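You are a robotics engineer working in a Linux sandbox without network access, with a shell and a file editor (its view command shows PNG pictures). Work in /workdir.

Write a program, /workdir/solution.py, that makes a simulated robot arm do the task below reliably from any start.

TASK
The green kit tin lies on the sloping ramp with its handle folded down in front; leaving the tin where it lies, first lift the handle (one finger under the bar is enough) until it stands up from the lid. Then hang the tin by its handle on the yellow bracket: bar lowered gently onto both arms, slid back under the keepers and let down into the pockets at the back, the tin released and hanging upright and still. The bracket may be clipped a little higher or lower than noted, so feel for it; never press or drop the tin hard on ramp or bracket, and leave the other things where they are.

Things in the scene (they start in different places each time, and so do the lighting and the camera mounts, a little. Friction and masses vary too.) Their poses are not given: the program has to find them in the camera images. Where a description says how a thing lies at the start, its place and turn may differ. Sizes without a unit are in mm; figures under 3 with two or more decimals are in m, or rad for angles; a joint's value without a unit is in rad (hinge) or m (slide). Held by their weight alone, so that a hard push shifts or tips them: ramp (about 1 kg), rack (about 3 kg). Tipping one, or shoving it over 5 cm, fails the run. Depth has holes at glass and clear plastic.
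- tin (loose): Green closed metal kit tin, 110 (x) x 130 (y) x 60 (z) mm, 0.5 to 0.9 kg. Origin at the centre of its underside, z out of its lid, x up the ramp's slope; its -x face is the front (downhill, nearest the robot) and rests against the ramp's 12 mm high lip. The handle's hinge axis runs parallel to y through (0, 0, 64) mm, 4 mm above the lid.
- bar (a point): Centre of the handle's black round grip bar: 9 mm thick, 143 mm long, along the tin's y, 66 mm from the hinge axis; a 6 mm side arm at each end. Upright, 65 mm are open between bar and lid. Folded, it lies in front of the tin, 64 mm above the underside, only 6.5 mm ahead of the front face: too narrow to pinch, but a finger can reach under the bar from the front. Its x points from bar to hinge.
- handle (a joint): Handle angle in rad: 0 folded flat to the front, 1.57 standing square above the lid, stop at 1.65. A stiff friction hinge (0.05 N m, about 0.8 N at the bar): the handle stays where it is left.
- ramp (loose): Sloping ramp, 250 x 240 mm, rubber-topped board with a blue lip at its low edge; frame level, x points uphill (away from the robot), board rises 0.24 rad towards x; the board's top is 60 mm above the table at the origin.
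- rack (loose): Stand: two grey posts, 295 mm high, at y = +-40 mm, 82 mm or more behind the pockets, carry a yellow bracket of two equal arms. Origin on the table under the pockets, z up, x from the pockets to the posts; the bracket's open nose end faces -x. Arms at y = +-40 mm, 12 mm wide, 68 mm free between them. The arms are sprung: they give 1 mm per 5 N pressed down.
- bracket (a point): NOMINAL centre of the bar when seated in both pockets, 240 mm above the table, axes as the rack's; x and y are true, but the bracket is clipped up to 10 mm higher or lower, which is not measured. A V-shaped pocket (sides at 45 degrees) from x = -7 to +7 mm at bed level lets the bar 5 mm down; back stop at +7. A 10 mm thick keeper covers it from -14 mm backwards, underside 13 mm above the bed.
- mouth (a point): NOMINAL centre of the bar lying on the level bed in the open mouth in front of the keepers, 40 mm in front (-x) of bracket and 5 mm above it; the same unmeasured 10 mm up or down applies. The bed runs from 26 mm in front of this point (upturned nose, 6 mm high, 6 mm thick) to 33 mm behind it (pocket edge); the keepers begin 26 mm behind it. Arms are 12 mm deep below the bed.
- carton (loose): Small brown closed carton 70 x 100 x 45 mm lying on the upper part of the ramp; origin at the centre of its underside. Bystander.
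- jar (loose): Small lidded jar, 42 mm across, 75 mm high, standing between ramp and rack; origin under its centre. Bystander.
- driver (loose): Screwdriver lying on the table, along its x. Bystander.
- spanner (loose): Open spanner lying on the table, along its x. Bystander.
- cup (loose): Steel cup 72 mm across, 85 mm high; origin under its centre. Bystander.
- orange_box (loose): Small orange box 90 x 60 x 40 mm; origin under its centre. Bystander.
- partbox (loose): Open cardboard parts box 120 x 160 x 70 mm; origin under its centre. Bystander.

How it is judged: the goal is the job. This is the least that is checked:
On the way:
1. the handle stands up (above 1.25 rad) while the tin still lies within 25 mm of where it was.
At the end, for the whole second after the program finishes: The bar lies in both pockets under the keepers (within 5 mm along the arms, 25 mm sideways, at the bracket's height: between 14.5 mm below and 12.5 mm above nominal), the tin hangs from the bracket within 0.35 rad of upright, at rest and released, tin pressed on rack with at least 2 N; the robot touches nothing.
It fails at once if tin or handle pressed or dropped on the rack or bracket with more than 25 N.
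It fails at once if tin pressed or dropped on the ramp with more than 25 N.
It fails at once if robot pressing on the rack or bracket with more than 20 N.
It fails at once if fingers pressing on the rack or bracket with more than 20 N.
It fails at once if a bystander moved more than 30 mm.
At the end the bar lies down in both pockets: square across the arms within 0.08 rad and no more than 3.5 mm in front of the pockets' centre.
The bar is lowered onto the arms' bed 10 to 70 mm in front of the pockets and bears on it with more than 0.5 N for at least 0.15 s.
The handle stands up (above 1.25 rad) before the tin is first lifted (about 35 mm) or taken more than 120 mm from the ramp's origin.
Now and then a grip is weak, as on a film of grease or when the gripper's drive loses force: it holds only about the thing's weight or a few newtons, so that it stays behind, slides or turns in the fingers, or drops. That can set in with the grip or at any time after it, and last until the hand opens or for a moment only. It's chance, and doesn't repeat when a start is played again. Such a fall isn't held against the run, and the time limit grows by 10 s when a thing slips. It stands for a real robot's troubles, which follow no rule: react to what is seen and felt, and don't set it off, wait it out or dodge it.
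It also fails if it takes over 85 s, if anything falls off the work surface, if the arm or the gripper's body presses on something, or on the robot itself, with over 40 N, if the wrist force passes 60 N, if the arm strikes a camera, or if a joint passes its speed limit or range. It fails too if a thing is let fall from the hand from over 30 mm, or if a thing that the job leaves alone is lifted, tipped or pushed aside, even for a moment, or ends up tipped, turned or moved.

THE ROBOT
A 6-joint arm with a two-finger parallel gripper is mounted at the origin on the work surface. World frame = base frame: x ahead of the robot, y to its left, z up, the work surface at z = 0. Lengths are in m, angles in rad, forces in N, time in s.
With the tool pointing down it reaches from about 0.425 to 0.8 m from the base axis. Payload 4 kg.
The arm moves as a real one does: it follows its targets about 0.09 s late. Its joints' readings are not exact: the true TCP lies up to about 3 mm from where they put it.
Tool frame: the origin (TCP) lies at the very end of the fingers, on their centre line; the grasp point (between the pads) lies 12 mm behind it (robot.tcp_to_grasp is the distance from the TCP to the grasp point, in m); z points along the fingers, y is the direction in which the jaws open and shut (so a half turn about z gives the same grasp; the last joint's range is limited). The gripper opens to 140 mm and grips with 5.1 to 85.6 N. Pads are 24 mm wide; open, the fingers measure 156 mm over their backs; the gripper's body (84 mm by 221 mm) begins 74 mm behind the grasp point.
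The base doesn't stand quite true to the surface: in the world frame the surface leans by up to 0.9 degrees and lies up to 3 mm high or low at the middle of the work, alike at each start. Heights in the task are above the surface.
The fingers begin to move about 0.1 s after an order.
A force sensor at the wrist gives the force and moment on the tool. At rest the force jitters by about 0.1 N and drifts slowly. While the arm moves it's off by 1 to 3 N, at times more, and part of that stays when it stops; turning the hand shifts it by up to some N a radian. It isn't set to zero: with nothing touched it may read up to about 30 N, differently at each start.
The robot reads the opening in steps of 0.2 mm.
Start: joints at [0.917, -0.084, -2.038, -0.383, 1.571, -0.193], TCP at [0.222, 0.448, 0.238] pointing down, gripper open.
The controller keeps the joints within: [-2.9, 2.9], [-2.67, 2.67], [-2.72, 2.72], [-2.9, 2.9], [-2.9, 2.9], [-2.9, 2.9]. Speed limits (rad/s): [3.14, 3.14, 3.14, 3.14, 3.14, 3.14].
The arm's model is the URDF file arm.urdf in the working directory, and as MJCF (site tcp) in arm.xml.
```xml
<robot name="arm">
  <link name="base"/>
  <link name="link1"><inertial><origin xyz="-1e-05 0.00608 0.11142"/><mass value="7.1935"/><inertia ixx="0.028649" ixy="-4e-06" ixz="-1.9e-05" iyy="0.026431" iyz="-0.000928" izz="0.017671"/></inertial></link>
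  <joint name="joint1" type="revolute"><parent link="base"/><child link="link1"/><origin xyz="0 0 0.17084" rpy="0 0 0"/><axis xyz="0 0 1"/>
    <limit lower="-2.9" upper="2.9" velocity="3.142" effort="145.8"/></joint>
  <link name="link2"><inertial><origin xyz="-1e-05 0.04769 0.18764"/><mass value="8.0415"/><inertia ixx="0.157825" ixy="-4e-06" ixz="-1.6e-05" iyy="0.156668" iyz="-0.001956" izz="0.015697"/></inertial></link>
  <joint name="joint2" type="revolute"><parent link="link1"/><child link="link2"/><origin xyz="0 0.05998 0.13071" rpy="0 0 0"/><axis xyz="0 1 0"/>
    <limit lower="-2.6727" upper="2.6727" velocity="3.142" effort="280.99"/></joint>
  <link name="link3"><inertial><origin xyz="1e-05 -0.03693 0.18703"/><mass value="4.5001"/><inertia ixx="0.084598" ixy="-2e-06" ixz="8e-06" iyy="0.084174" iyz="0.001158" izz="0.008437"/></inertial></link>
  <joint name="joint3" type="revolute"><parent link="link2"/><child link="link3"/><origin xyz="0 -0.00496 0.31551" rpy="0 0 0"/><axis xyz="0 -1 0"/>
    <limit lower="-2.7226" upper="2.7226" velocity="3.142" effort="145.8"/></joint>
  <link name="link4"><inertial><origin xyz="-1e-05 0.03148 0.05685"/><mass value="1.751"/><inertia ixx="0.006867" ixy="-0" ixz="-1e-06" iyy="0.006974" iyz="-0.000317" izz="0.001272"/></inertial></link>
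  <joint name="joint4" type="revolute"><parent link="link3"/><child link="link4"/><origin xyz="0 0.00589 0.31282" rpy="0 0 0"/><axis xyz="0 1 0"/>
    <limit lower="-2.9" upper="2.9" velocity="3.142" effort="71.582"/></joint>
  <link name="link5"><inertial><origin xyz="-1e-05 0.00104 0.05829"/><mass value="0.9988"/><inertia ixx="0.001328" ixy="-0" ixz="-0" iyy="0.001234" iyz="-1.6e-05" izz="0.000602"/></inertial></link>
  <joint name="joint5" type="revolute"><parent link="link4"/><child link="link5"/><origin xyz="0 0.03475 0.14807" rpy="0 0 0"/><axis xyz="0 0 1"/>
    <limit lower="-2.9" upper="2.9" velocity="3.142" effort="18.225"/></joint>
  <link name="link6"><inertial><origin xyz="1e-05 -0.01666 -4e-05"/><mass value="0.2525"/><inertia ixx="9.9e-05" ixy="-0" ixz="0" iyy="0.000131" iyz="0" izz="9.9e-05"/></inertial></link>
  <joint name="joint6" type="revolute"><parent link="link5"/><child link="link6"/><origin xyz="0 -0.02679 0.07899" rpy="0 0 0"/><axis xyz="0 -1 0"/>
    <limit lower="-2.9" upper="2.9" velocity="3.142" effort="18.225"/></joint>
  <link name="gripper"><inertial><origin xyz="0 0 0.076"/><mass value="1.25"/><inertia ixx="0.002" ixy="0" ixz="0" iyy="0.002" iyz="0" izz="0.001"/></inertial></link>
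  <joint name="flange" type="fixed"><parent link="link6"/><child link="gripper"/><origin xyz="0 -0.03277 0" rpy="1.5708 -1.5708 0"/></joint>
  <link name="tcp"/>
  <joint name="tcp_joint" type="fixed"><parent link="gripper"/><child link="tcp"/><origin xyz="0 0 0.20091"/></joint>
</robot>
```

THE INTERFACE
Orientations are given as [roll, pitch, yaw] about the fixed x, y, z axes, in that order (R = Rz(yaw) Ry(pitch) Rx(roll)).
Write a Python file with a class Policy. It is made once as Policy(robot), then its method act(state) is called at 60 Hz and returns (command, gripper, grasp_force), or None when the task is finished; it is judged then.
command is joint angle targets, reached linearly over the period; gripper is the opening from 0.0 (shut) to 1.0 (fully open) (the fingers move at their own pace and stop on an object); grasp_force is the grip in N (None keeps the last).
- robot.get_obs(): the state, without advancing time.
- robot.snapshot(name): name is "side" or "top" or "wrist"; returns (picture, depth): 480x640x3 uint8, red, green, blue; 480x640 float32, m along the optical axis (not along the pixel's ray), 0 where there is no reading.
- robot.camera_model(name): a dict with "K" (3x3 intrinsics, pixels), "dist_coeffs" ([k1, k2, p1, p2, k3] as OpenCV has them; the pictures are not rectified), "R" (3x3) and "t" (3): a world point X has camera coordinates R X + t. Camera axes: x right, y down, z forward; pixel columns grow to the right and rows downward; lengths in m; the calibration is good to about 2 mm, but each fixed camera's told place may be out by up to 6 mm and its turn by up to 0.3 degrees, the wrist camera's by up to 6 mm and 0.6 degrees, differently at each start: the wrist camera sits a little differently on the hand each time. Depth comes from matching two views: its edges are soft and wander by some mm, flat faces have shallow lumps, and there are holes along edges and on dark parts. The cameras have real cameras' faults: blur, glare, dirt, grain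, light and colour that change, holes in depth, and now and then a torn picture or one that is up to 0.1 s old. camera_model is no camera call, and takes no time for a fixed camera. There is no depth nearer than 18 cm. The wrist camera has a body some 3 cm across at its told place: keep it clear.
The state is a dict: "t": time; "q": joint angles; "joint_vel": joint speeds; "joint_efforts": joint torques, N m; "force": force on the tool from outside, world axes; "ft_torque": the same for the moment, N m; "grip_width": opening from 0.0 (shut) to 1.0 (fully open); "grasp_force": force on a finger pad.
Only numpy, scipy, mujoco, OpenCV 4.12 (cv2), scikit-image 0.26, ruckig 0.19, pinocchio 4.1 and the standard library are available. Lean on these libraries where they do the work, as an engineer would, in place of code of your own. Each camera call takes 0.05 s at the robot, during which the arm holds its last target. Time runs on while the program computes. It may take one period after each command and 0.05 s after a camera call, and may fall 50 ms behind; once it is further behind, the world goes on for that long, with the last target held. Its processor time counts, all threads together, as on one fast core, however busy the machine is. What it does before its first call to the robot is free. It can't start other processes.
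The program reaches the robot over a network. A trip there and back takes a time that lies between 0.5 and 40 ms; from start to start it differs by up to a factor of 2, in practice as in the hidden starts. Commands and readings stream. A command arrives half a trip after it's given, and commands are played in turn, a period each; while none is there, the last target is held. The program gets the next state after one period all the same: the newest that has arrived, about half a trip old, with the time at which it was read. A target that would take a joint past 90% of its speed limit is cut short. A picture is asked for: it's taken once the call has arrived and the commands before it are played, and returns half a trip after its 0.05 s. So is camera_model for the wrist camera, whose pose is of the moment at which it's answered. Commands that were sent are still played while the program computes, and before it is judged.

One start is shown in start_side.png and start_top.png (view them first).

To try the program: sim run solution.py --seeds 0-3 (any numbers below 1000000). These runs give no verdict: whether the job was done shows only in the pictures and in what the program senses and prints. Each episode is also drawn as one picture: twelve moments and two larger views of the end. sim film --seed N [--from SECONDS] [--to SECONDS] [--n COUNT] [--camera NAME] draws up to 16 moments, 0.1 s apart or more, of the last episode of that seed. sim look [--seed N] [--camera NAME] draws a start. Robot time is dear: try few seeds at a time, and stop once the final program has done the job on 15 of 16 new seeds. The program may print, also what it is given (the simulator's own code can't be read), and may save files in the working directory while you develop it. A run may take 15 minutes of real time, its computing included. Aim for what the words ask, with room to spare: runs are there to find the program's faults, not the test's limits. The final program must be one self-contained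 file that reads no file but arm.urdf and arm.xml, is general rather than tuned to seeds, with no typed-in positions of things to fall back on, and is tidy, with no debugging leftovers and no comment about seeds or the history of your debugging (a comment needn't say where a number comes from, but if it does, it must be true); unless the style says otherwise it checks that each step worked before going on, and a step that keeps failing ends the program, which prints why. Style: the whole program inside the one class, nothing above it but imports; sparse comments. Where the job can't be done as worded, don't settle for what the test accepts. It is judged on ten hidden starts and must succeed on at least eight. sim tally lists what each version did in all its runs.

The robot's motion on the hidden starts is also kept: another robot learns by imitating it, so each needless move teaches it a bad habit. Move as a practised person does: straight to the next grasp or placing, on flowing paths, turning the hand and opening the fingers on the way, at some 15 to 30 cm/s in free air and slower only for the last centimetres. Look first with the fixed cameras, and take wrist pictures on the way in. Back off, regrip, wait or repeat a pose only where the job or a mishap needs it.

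View /workdir/start_side.png

View /workdir/start_top.png

```bash
cd /workdir; ls -la; cat arm.xml; cat arm.urdf | head -80; sim --help; nproc; which python python3
```

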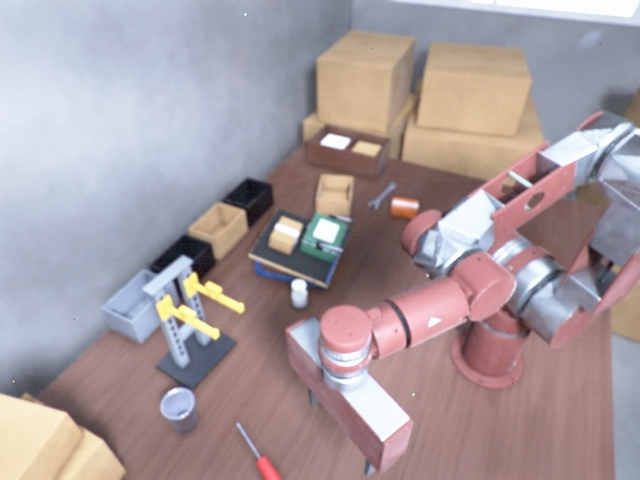

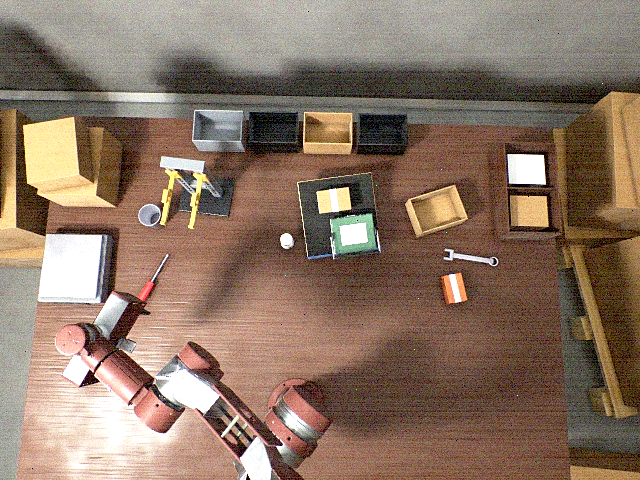

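```text
total 1096
drwxr-xr-x  3 agent agent   4096 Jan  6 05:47 .
drwxr-xr-x 23 root  root    4096 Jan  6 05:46 ..
-rw-r--r--  1 agent agent   3069 Jan  1  1970 arm.urdf
-rw-r--r--  1 agent agent   2104 Jan  1  1970 arm.xml
drwxr-xr-x  2 agent agent   4096 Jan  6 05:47 pics
-rw-r--r--  1 agent agent 368982 Jan  1  1970 start_side.png
-rw-r--r--  1 agent agent 728466 Jan  1  1970 start_top.png
<mujoco model="arm">
  <compiler angle="radian" eulerseq="XYZ"/>
  <worldbody>
    <body name="link1" pos="0 0 0.17084" euler="0 0 0">
      <joint name="joint1" axis="0 0 1" range="-2.9 2.9" armature="2.16"/>
      <inertial pos="-1e-05 0.00608 0.11142" mass="7.1935" fullinertia="0.028649 0.026431 0.017671 -4e-06 -1.9e-05 -0.000928"/>
      <body name="link2" pos="0 0.05998 0.13071" euler="0 0 0">
        <joint name="joint2" axis="0 1 0" range="-2.6727 2.6727" armature="5.34"/>
        <inertial pos="-1e-05 0.04769 0.18764" mass="8.0415" fullinertia="0.157825 0.156668 0.015697 -4e-06 -1.6e-05 -0.001956"/>
        <body name="link3" pos="0 -0.00496 0.31551" euler="0 0 0">
          <joint name="joint3" axis="0 -1 0" range="-2.7226 2.7226" armature="1.9"/>
          <inertial pos="1e-05 -0.03693 0.18703" mass="4.5001" fullinertia="0.084598 0.084174 0.008437 -2e-06 8e-06 0.001158"/>
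          <body name="link4" pos="0 0.00589 0.31282" euler="0 0 0">
            <joint name="joint4" axis="0 1 0" range="-2.9 2.9" armature="0.581"/>
            <inertial pos="-1e-05 0.03148 0.05685" mass="1.751" fullinertia="0.006867 0.006974 0.001272 -0 -1e-06 -0.000317"/>
            <body name="link5" pos="0 0.03475 0.14807" euler="0 0 0">
              <joint name="joint5" axis="0 0 1" range="-2.9 2.9" armature="0.115"/>
              <inertial pos="-1e-05 0.00104 0.05829" mass="0.9988" fullinertia="0.001328 0.001234 0.000602 -0 -0 -1.6e-05"/>
              <body name="link6" pos="0 -0.02679 0.07899" euler="0 0 0">
                <joint name="joint6" axis="0 -1 0" range="-2.9 2.9" armature="0.103"/>
                <inertial pos="1e-05 -0.01666 -4e-05" mass="0.2525" fullinertia="9.9e-05 0.000131 9.9e-05 -0 0 0"/>
                <body name="gripper" pos="0 -0.03277 0" euler="1.5708 -1.5708 0">
                  <inertial pos="0 0 0.076" mass="1.25" diaginertia="0.002 0.002 0.001"/>
                  <site name="tcp" pos="0 0 0.20091"/>
                </body>
              </body>
            </body>
          </body>
        </body>
      </body>
    </body>
  </worldbody>
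</mujoco><robot name="arm">
  <link name="base"/>
  <link name="link1"><inertial><origin xyz="-1e-05 0.00608 0.11142"/><mass value="7.1935"/><inertia ixx="0.028649" ixy="-4e-06" ixz="-1.9e-05" iyy="0.026431" iyz="-0.000928" izz="0.017671"/></inertial></link>
  <joint name="joint1" type="revolute"><parent link="base"/><child link="link1"/><origin xyz="0 0 0.17084" rpy="0 0 0"/><axis xyz="0 0 1"/>
    <limit lower="-2.9" upper="2.9" velocity="3.142" effort="145.8"/></joint>
  <link name="link2"><inertial><origin xyz="-1e-05 0.04769 0.18764"/><mass value="8.0415"/><inertia ixx="0.157825" ixy="-4e-06" ixz="-1.6e-05" iyy="0.156668" iyz="-0.001956" izz="0.015697"/></inertial></link>
  <joint name="joint2" type="revolute"><parent link="link1"/><child link="link2"/><origin xyz="0 0.05998 0.13071" rpy="0 0 0"/><axis xyz="0 1 0"/>
    <limit lower="-2.6727" upper="2.6727" velocity="3.142" effort="280.99"/></joint>
  <link name="link3"><inertial><origin xyz="1e-05 -0.03693 0.18703"/><mass value="4.5001"/><inertia ixx="0.084598" ixy="-2e-06" ixz="8e-06" iyy="0.084174" iyz="0.001158" izz="0.008437"/></inertial></link>
  <joint name="joint3" type="revolute"><parent link="link2"/><child link="link3"/><origin xyz="0 -0.00496 0.31551" rpy="0 0 0"/><axis xyz="0 -1 0"/>
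    <limit lower="-2.7226" upper="2.7226" velocity="3.142" effort="145.8"/></joint>
  <link name="link4"><inertial><origin xyz="-1e-05 0.03148 0.05685"/><mass value="1.751"/><inertia ixx="0.006867" ixy="-0" ixz="-1e-06" iyy="0.006974" iyz="-0.000317" izz="0.001272"/></inertial></link>
  <joint name="joint4" type="revolute"><parent link="link3"/><child link="link4"/><origin xyz="0 0.00589 0.31282" rpy="0 0 0"/><axis xyz="0 1 0"/>
    <limit lower="-2.9" upper="2.9" velocity="3.142" effort="71.582"/></joint>
  <link name="link5"><inertial><origin xyz="-1e-05 0.00104 0.05829"/><mass value="0.9988"/><inertia ixx="0.001328" ixy="-0" ixz="-0" iyy="0.001234" iyz="-1.6e-05" izz="0.000602"/></inertial></link>
  <joint name="joint5" type="revolute"><parent link="link4"/><child link="link5"/><origin xyz="0 0.03475 0.14807" rpy="0 0 0"/><axis xyz="0 0 1"/>
    <limit lower="-2.9" upper="2.9" velocity="3.142" effort="18.225"/></joint>
  <link name="link6"><inertial><origin xyz="1e-05 -0.01666 -4e-05"/><mass value="0.2525"/><inertia ixx="9.9e-05" ixy="-0" ixz="0" iyy="0.000131" iyz="0" izz="9.9e-05"/></inertial></link>
  <joint name="joint6" type="revolute"><parent link="link5"/><child link="link6"/><origin xyz="0 -0.02679 0.07899" rpy="0 0 0"/><axis xyz="0 -1 0"/>
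    <limit lower="-2.9" upper="2.9" velocity="3.142" effort="18.225"/></joint>
  <link name="gripper"><inertial><origin xyz="0 0 0.076"/><mass value="1.25"/><inertia ixx="0.002" ixy="0" ixz="0" iyy="0.002" iyz="0" izz="0.001"/></inertial></link>
  <joint name="flange" type="fixed"><parent link="link6"/><child link="gripper"/><origin xyz="0 -0.03277 0" rpy="1.5708 -1.5708 0"/></joint>
  <link name="tcp"/>
  <joint name="tcp_joint" type="fixed"><parent link="gripper"/><child link="tcp"/><origin xyz="0 0 0.20091"/></joint>
</robot>usage: sim [-h] {run,look,film,tally} ...

positional arguments:
  {run,look,film,tally}

options:
  -h, --help            show this help message and exit
4
/bin/python
/bin/python3
```

```bash
cd /workdir; for c in run look film tally; do sim $c --help; done; ls pics; python -c "import matplotlib; print(matplotlib.__version__)"; python -V
```

```text
usage: sim run [-h] [--seeds SEEDS] [--film] program

positional arguments:
  program

options:
  -h, --help     show this help message and exit
  --seeds SEEDS
  --film
usage: sim look [-h] [--seed SEED] [--camera CAMERA]

options:
  -h, --help       show this help message and exit
  --seed SEED
  --camera CAMERA
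usage: sim film [-h] [--seed SEED] [--from START] [--to STOP] [--n N]
                [--camera CAMERA]

options:
  -h, --help       show this help message and exit
  --seed SEED
  --from START
  --to STOP
  --n N
  --camera CAMERA
usage: sim tally [-h] [program]

positional arguments:
  program

options:
  -h, --help  show this help message and exit
Python 3.13.15
Traceback (most recent call last):
  File "<string>", line 1, in <module>
    import matplotlib; print(matplotlib.__version__)
    ^^^^^^^^^^^^^^^^^
ModuleNotFoundError: No module named 'matplotlib'
```

```bash
cd /workdir; mkdir -p data; cat > grab.py <<'E'
import numpy as np, pickle, time, os
class Policy:
    def __init__(s, robot):
        s.r=robot
        d={}
        print([a for a in dir(robot) if not a.startswith('_')], robot.tcp_to_grasp)
        d['obs']=robot.get_obs()
        for n in ['top','side','wrist']:
            d[n]=[robot.snapshot(n) for _ in range(2)]
            d[n+'_m']=robot.camera_model(n)
        i=0
        while os.path.exists(f'/workdir/data/g{i}.pkl'): i+=1
        pickle.dump(d,open(f'/workdir/data/g{i}.pkl','wb'))
        print(i,d['obs'])
        for n in ['top','side','wrist']: print(n,d[n+'_m'])
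    def act(s,st): return None
E
time sim run grab.py --seeds 0; ls data pics
```

```text
seed 0: ran (1.67 s)
  peaks (forces smoothed over 0.04 s; joint_speed as a share of its limit): {'wrist_N': 0.1, 'joint_speed': 0.0}
  printed:
    ['IKError', 'camera_model', 'get_obs', 'snapshot', 'tcp_to_grasp'] 0.0115
    0 {'t': 0.0, 'q': array([ 0.91745876, -0.08372871, -2.04715331, -0.37866407,  1.57082127,
           -0.19251005]), 'joint_vel': array([-0.00104423, -0.00053196, -0.00110439, -0.00090333, -0.00191915,
           -0.000153  ]), 'joint_efforts': array([ 1.94096853e-01, -2.65172684e+01,  2.56053735e+01, -6.07377003e+00,
           -9.00928290e-03,  1.26601089e-02]), 'force': array([  6.4958793 ,  12.70812077, -21.30032953]), 'ft_torque': array([ 0.3043022 , -0.3799613 , -0.13304734]), 'grasp_force': 0.0, 'grip_width': 0.9997864160615122}
    top {'K': array([[461.06      ,   0.        , 322.1       ],
           [  0.        , 460.91333333, 239.18666667],
           [  0.        ,   0.        ,   1.        ]]), 'dist_coeffs': array([ 7.630e-03, -4.988e-02, -9.000e-05, -4.700e-04,  3.309e-02]), 'R': array([[-0.00727654, -0.9999539 , -0.00626546],
           [-0.9814601 ,  0.00834176, -0.19148495],
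           [ 0.19152839,  0.00475595, -0.98147555]]), 't': array([-0.06255771,  0.53299793,  1.4000419 ])}
    side {'K': array([[434.21,   0.  , 319.42],
           [  0.  , 433.64, 237.98],
           [  0.  ,   0.  ,   1.  ]]), 'dist_coeffs': array([-0.05131,  0.06301, -0.00028,  0.00131, -0.0217 ]), 'R': array([[-0.88835382, -0.4591343 ,  0.00481391],
           [-0.30160872,  0.57559696, -0.76007916],
           [ 0.34620754, -0.67667114, -0.64981267]]), 't': array([0.42430026, 0.30878885, 1.07777236])}
    wrist {'K': array([[433.71,   0.  , 323.03],
           [  0.  , 433.22, 239.6 ],
           [  0.  ,   0.  ,   1.  ]]), 'dist_coeffs': array([-5.458e-02,  6.029e-02,  8.000e-05,  9.400e-04, -1.958e-02]), 'R': array([[ 0.89583528, -0.4443774 , -0.00280591],
           [-0.43049542, -0.86938191,  0.24258768],
           [-0.11023989, -0.21611067, -0.97012543]]), 't': array([0.00975707, 0.44808128, 0.53613797])}
1 run
data:
g0.pkl

pics:

real	0m7.058s
user	0m0.029s
sys	0m0.004s
```

```bash
cd /workdir; sim run grab.py --seeds 1-11 | grep -E "seed|run"; cat > view0.py <<'E'
import pickle,numpy as np,cv2,mujoco
ims=[]
for i in range(12):
    d=pickle.load(open(f'data/g{i}.pkl','rb'))
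    ims.append(d['top'][0][0][100:320,100:500,::-1])
    if i<3:
      for n in ['top','side','wrist']:
        m=d[n+'_m']; print(n,-m['R'].T@m['t'])
      m=mujoco.MjModel.from_xml_path('arm.xml');D=mujoco.MjData(m);D.qpos[:]=d['obs']['q'];mujoco.mj_forward(m,D)
      R=D.site_xmat[0].reshape(3,3);p=D.site_xpos[0]; w=d['wrist_m']
      print(p,R.round(3),R.T@(-w['R'].T@w['t']-p),(R.T@w['R'].T).round(3))
cv2.imwrite('pics/all.png',np.vstack([np.hstack(ims[i*3:i*3+3]) for i in range(4)]))
d=pickle.load(open(f'data/g0.pkl','rb'))
rows=[]
for n,a,b in [('top',1.1,1.5),('side',.6,1.5),('wrist',.2,.6)]:
    im,z=d[n][0]
    c=cv2.applyColorMap(np.clip((z-a)/(b-a)*255,0,255).astype('u1'),cv2.COLORMAP_TURBO);c[z==0]=0
    rows.append(np.hstack([im[...,::-1],c]))
cv2.imwrite('pics/d.png',np.vstack(rows))
E
python view0.py
```

View /workdir/pics/all.png

View /workdir/pics/d.png

```text
seed 1: ran (1.64 s)
seed 2: ran (1.66 s)
seed 3: ran (1.66 s)
seed 4: ran (1.68 s)
seed 5: ran (1.67 s)
seed 6: ran (1.68 s)
seed 7: ran (1.66 s)
seed 8: ran (1.67 s)
seed 9: ran (1.64 s)
seed 10: ran (1.67 s)
seed 11: ran (1.66 s)
11 run
top [ 0.25451323 -0.07365949  1.47577603]
side [0.09692925 0.74637033 0.93301156]
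wrist [0.24326    0.50975472 0.41144945]
[0.21946342 0.44408764 0.23264893] [[ 0.445  0.896 -0.009]
 [ 0.896 -0.445 -0.011]
 [-0.014 -0.003 -1.   ]] [ 0.06694294 -0.00837145 -0.17971264] [[ 0.    -0.973 -0.229]
 [ 1.     0.    -0.   ]
 [ 0.    -0.229  0.973]]
top [ 0.23788963 -0.07636902  1.50008725]
side [0.11192283 0.73334322 0.96198527]
wrist [0.24324868 0.50976028 0.41144333]
[0.2194588  0.444087   0.23264385] [[ 0.445  0.896 -0.009]
 [ 0.896 -0.445 -0.011]
 [-0.014 -0.003 -1.   ]] [ 0.06694353 -0.00838123 -0.1797123 ] [[ 0.    -0.973 -0.229]
 [ 1.     0.    -0.   ]
 [ 0.    -0.229  0.973]]
top [ 0.23685738 -0.06324154  1.49678734]
side [0.09639289 0.7605929  0.94753137]
wrist [0.24326565 0.50975613 0.41145821]
[0.21946024 0.44408763 0.23264471] [[ 0.445  0.896 -0.009]
 [ 0.896 -0.445 -0.011]
 [-0.014 -0.003 -1.   ]] [ 0.0669469  -0.00836512 -0.17972606] [[ 0.    -0.973 -0.229]
 [ 1.     0.     0.   ]
 [ 0.    -0.229  0.973]]
```

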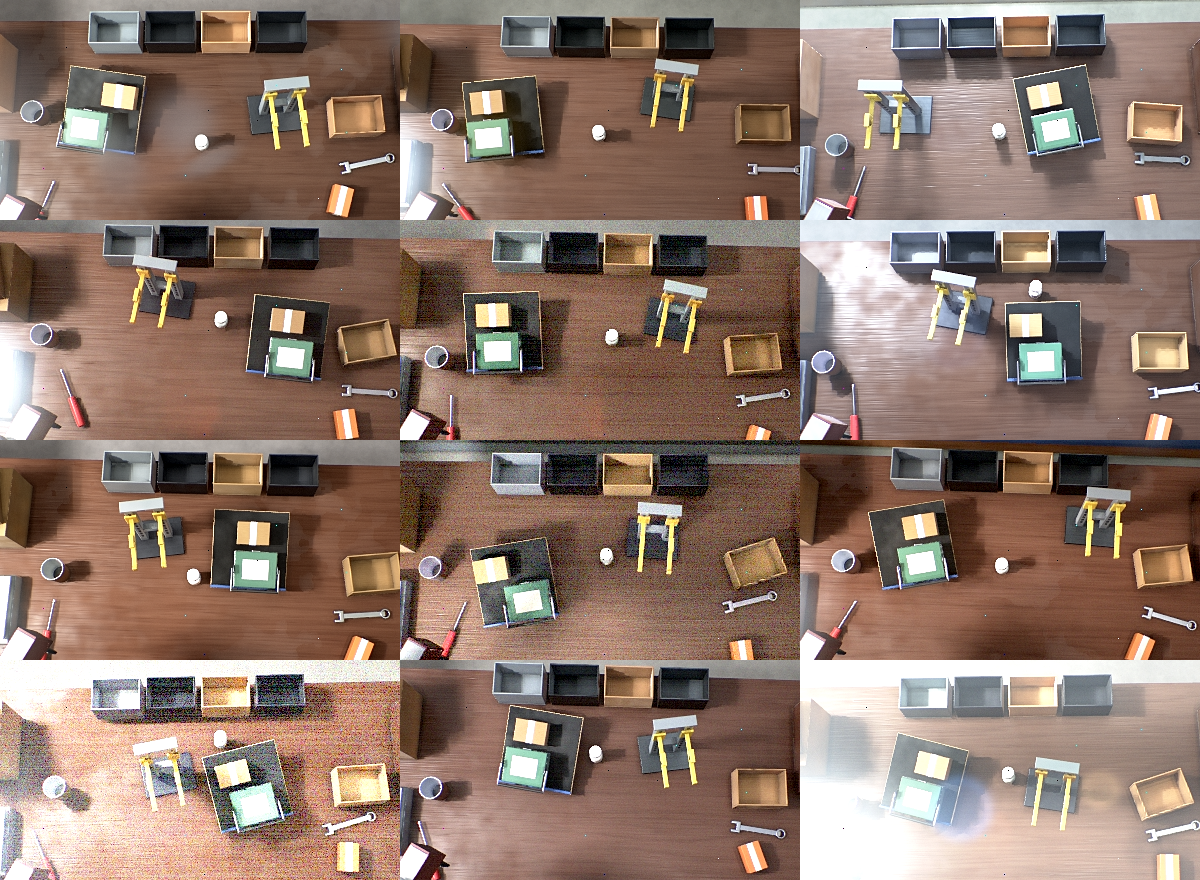

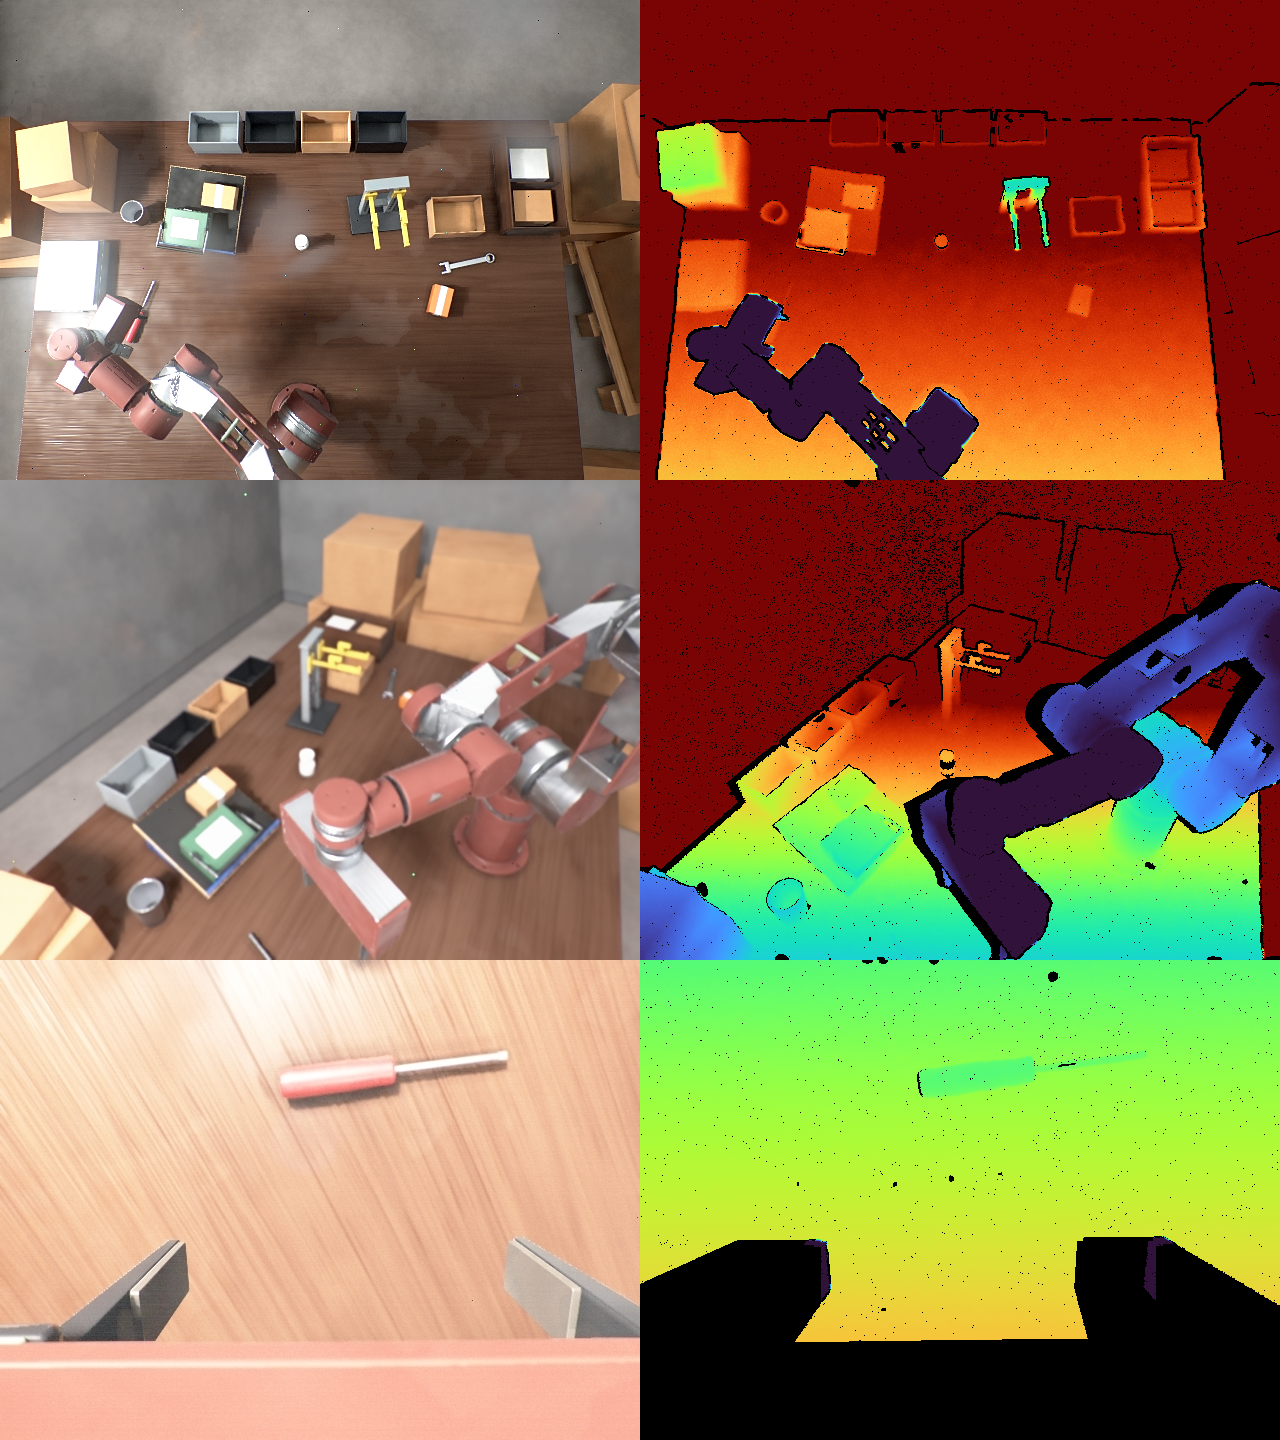

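```bash
cd /workdir; cat > lib.py <<'E'
import pickle,numpy as np,cv2
def cloud(z,m):
    v,u=np.mgrid[:480,:640]
    r=cv2.undistortPoints(np.stack([u,v],-1).reshape(-1,1,2).astype('f4'),m['K'],m['dist_coeffs']).reshape(480,640,2)
    P=np.dstack([r*z[...,None],z]); return (P-m['t'])@m['R']
def table(P,z):
    q=P[(z>0)&(abs(P[...,2])<.03)&(P[...,0]>.15)&(P[...,0]<.8)&(abs(P[...,1])<.55)][::5]
    A=np.c_[q[:,:2],np.ones(len(q))];k=np.ones(len(q),bool)
    for t in (.015,.008,.005,.004):
        c=np.linalg.lstsq(A[k],q[k,2],rcond=None)[0];k=abs(A@c-q[:,2])<t
    return c,(A@c-q[:,2])[k].std()
def cm(h,a,b): return cv2.applyColorMap(np.clip((h-a)/(b-a)*255,0,255).astype('u1'),cv2.COLORMAP_TURBO)
E
cat > v1.py <<'E'
from lib import *
rows=[]
for i in range(12):
    d=pickle.load(open(f'data/g{i}.pkl','rb'))
    im,z=d['top'][0];P=cloud(z,d['top_m']);c,s=table(P,z)
    Ps=cloud(d['side'][0][1],d['side_m']);cs,ss=table(Ps,d['side'][0][1])
    H=P[...,2]-(P[...,0]*c[0]+P[...,1]*c[1]+c[2])
    ws=(z>0)&(P[...,0]>.42)&(P[...,0]<.9)&(abs(P[...,1])<.48)
    a=ws&(H>.21)&(H<.32);b=ws&(H>.088)&(H<.125)
    out=[];cs_=[]
    for k,(lo,hi) in ((a,(.2,.31)),(b,(.02,.14))):
        n,l,st,ce=cv2.connectedComponentsWithStats(k.astype('u1'));j=1+st[1:,4].argmax();u,v=ce[j].astype(int)
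        cs_.append(P[l==j].mean(0).round(3))
        h=cm(H,lo,hi);h[z==0]=0
        for x in (im[...,::-1],h): out.append(cv2.resize(x[v-40:v+50,u-40:u+40],None,fx=4,fy=4,interpolation=0))
    print(i,c.round(4),round(s,4),cs.round(4),cs_)
    if i in(0,4,9,11): rows.append(np.hstack(out))
cv2.imwrite('pics/h.png',np.vstack(rows))
E
python v1.py
```

View /workdir/pics/h.png

```text
0 [ 0.0075  0.0083 -0.0009] 0.0021 [ 0.0031  0.0101 -0.0052] [array([ 0.602, -0.242,  0.268]), array([0.56 , 0.346, 0.112])]
1 [ 0.0065  0.0065 -0.0095] 0.0022 [ 0.0058  0.01   -0.008 ] [array([ 0.659, -0.195,  0.256]), array([0.525, 0.362, 0.103])]
2 [ 0.0073  0.0122 -0.0104] 0.0021 [ 0.0053  0.0055 -0.0059] [array([0.605, 0.333, 0.26 ]), array([ 0.55 , -0.153,  0.099])]
3 [ 0.0073  0.003  -0.0062] 0.0022 [ 0.0075  0.0019 -0.0001] [array([0.7  , 0.154, 0.263]), array([ 0.516, -0.249,  0.104])]
4 [ 0.0099  0.0076 -0.0009] 0.0021 [ 0.0122  0.0096 -0.0124] [array([ 0.657, -0.23 ,  0.267]), array([0.547, 0.315, 0.114])]
5 [ 0.0085  0.0071 -0.0076] 0.0021 [ 0.008   0.0097 -0.0035] [array([0.671, 0.131, 0.259]), array([ 0.508, -0.122,  0.102])]
6 [ 0.011   0.0067 -0.0066] 0.0021 [ 0.0079  0.0059 -0.0024] [array([0.647, 0.177, 0.264]), array([ 0.555, -0.142,  0.105])]
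7 [ 0.0082  0.0031 -0.0049] 0.0021 [ 0.0104  0.0066 -0.0004] [array([ 0.654, -0.167,  0.266]), array([0.465, 0.211, 0.108])]
8 [ 0.0077  0.0075 -0.0035] 0.0021 [ 0.0054  0.0047 -0.0037] [array([ 0.697, -0.302,  0.266]), array([0.562, 0.234, 0.109])]
9 [ 0.0093  0.0062 -0.0063] 0.0021 [ 0.0048  0.0106 -0.0132] [array([0.617, 0.116, 0.263]), array([ 0.511, -0.157,  0.104])]
10 [ 0.0068  0.011  -0.0036] 0.0021 [ 0.0056  0.0113 -0.0062] [array([ 0.652, -0.217,  0.26 ]), array([0.596, 0.235, 0.109])]
11 [ 0.0046  0.0066 -0.0036] 0.0021 [ 0.008   0.0082 -0.0015] [array([ 0.542, -0.139,  0.266]), array([0.523, 0.278, 0.107])]
```

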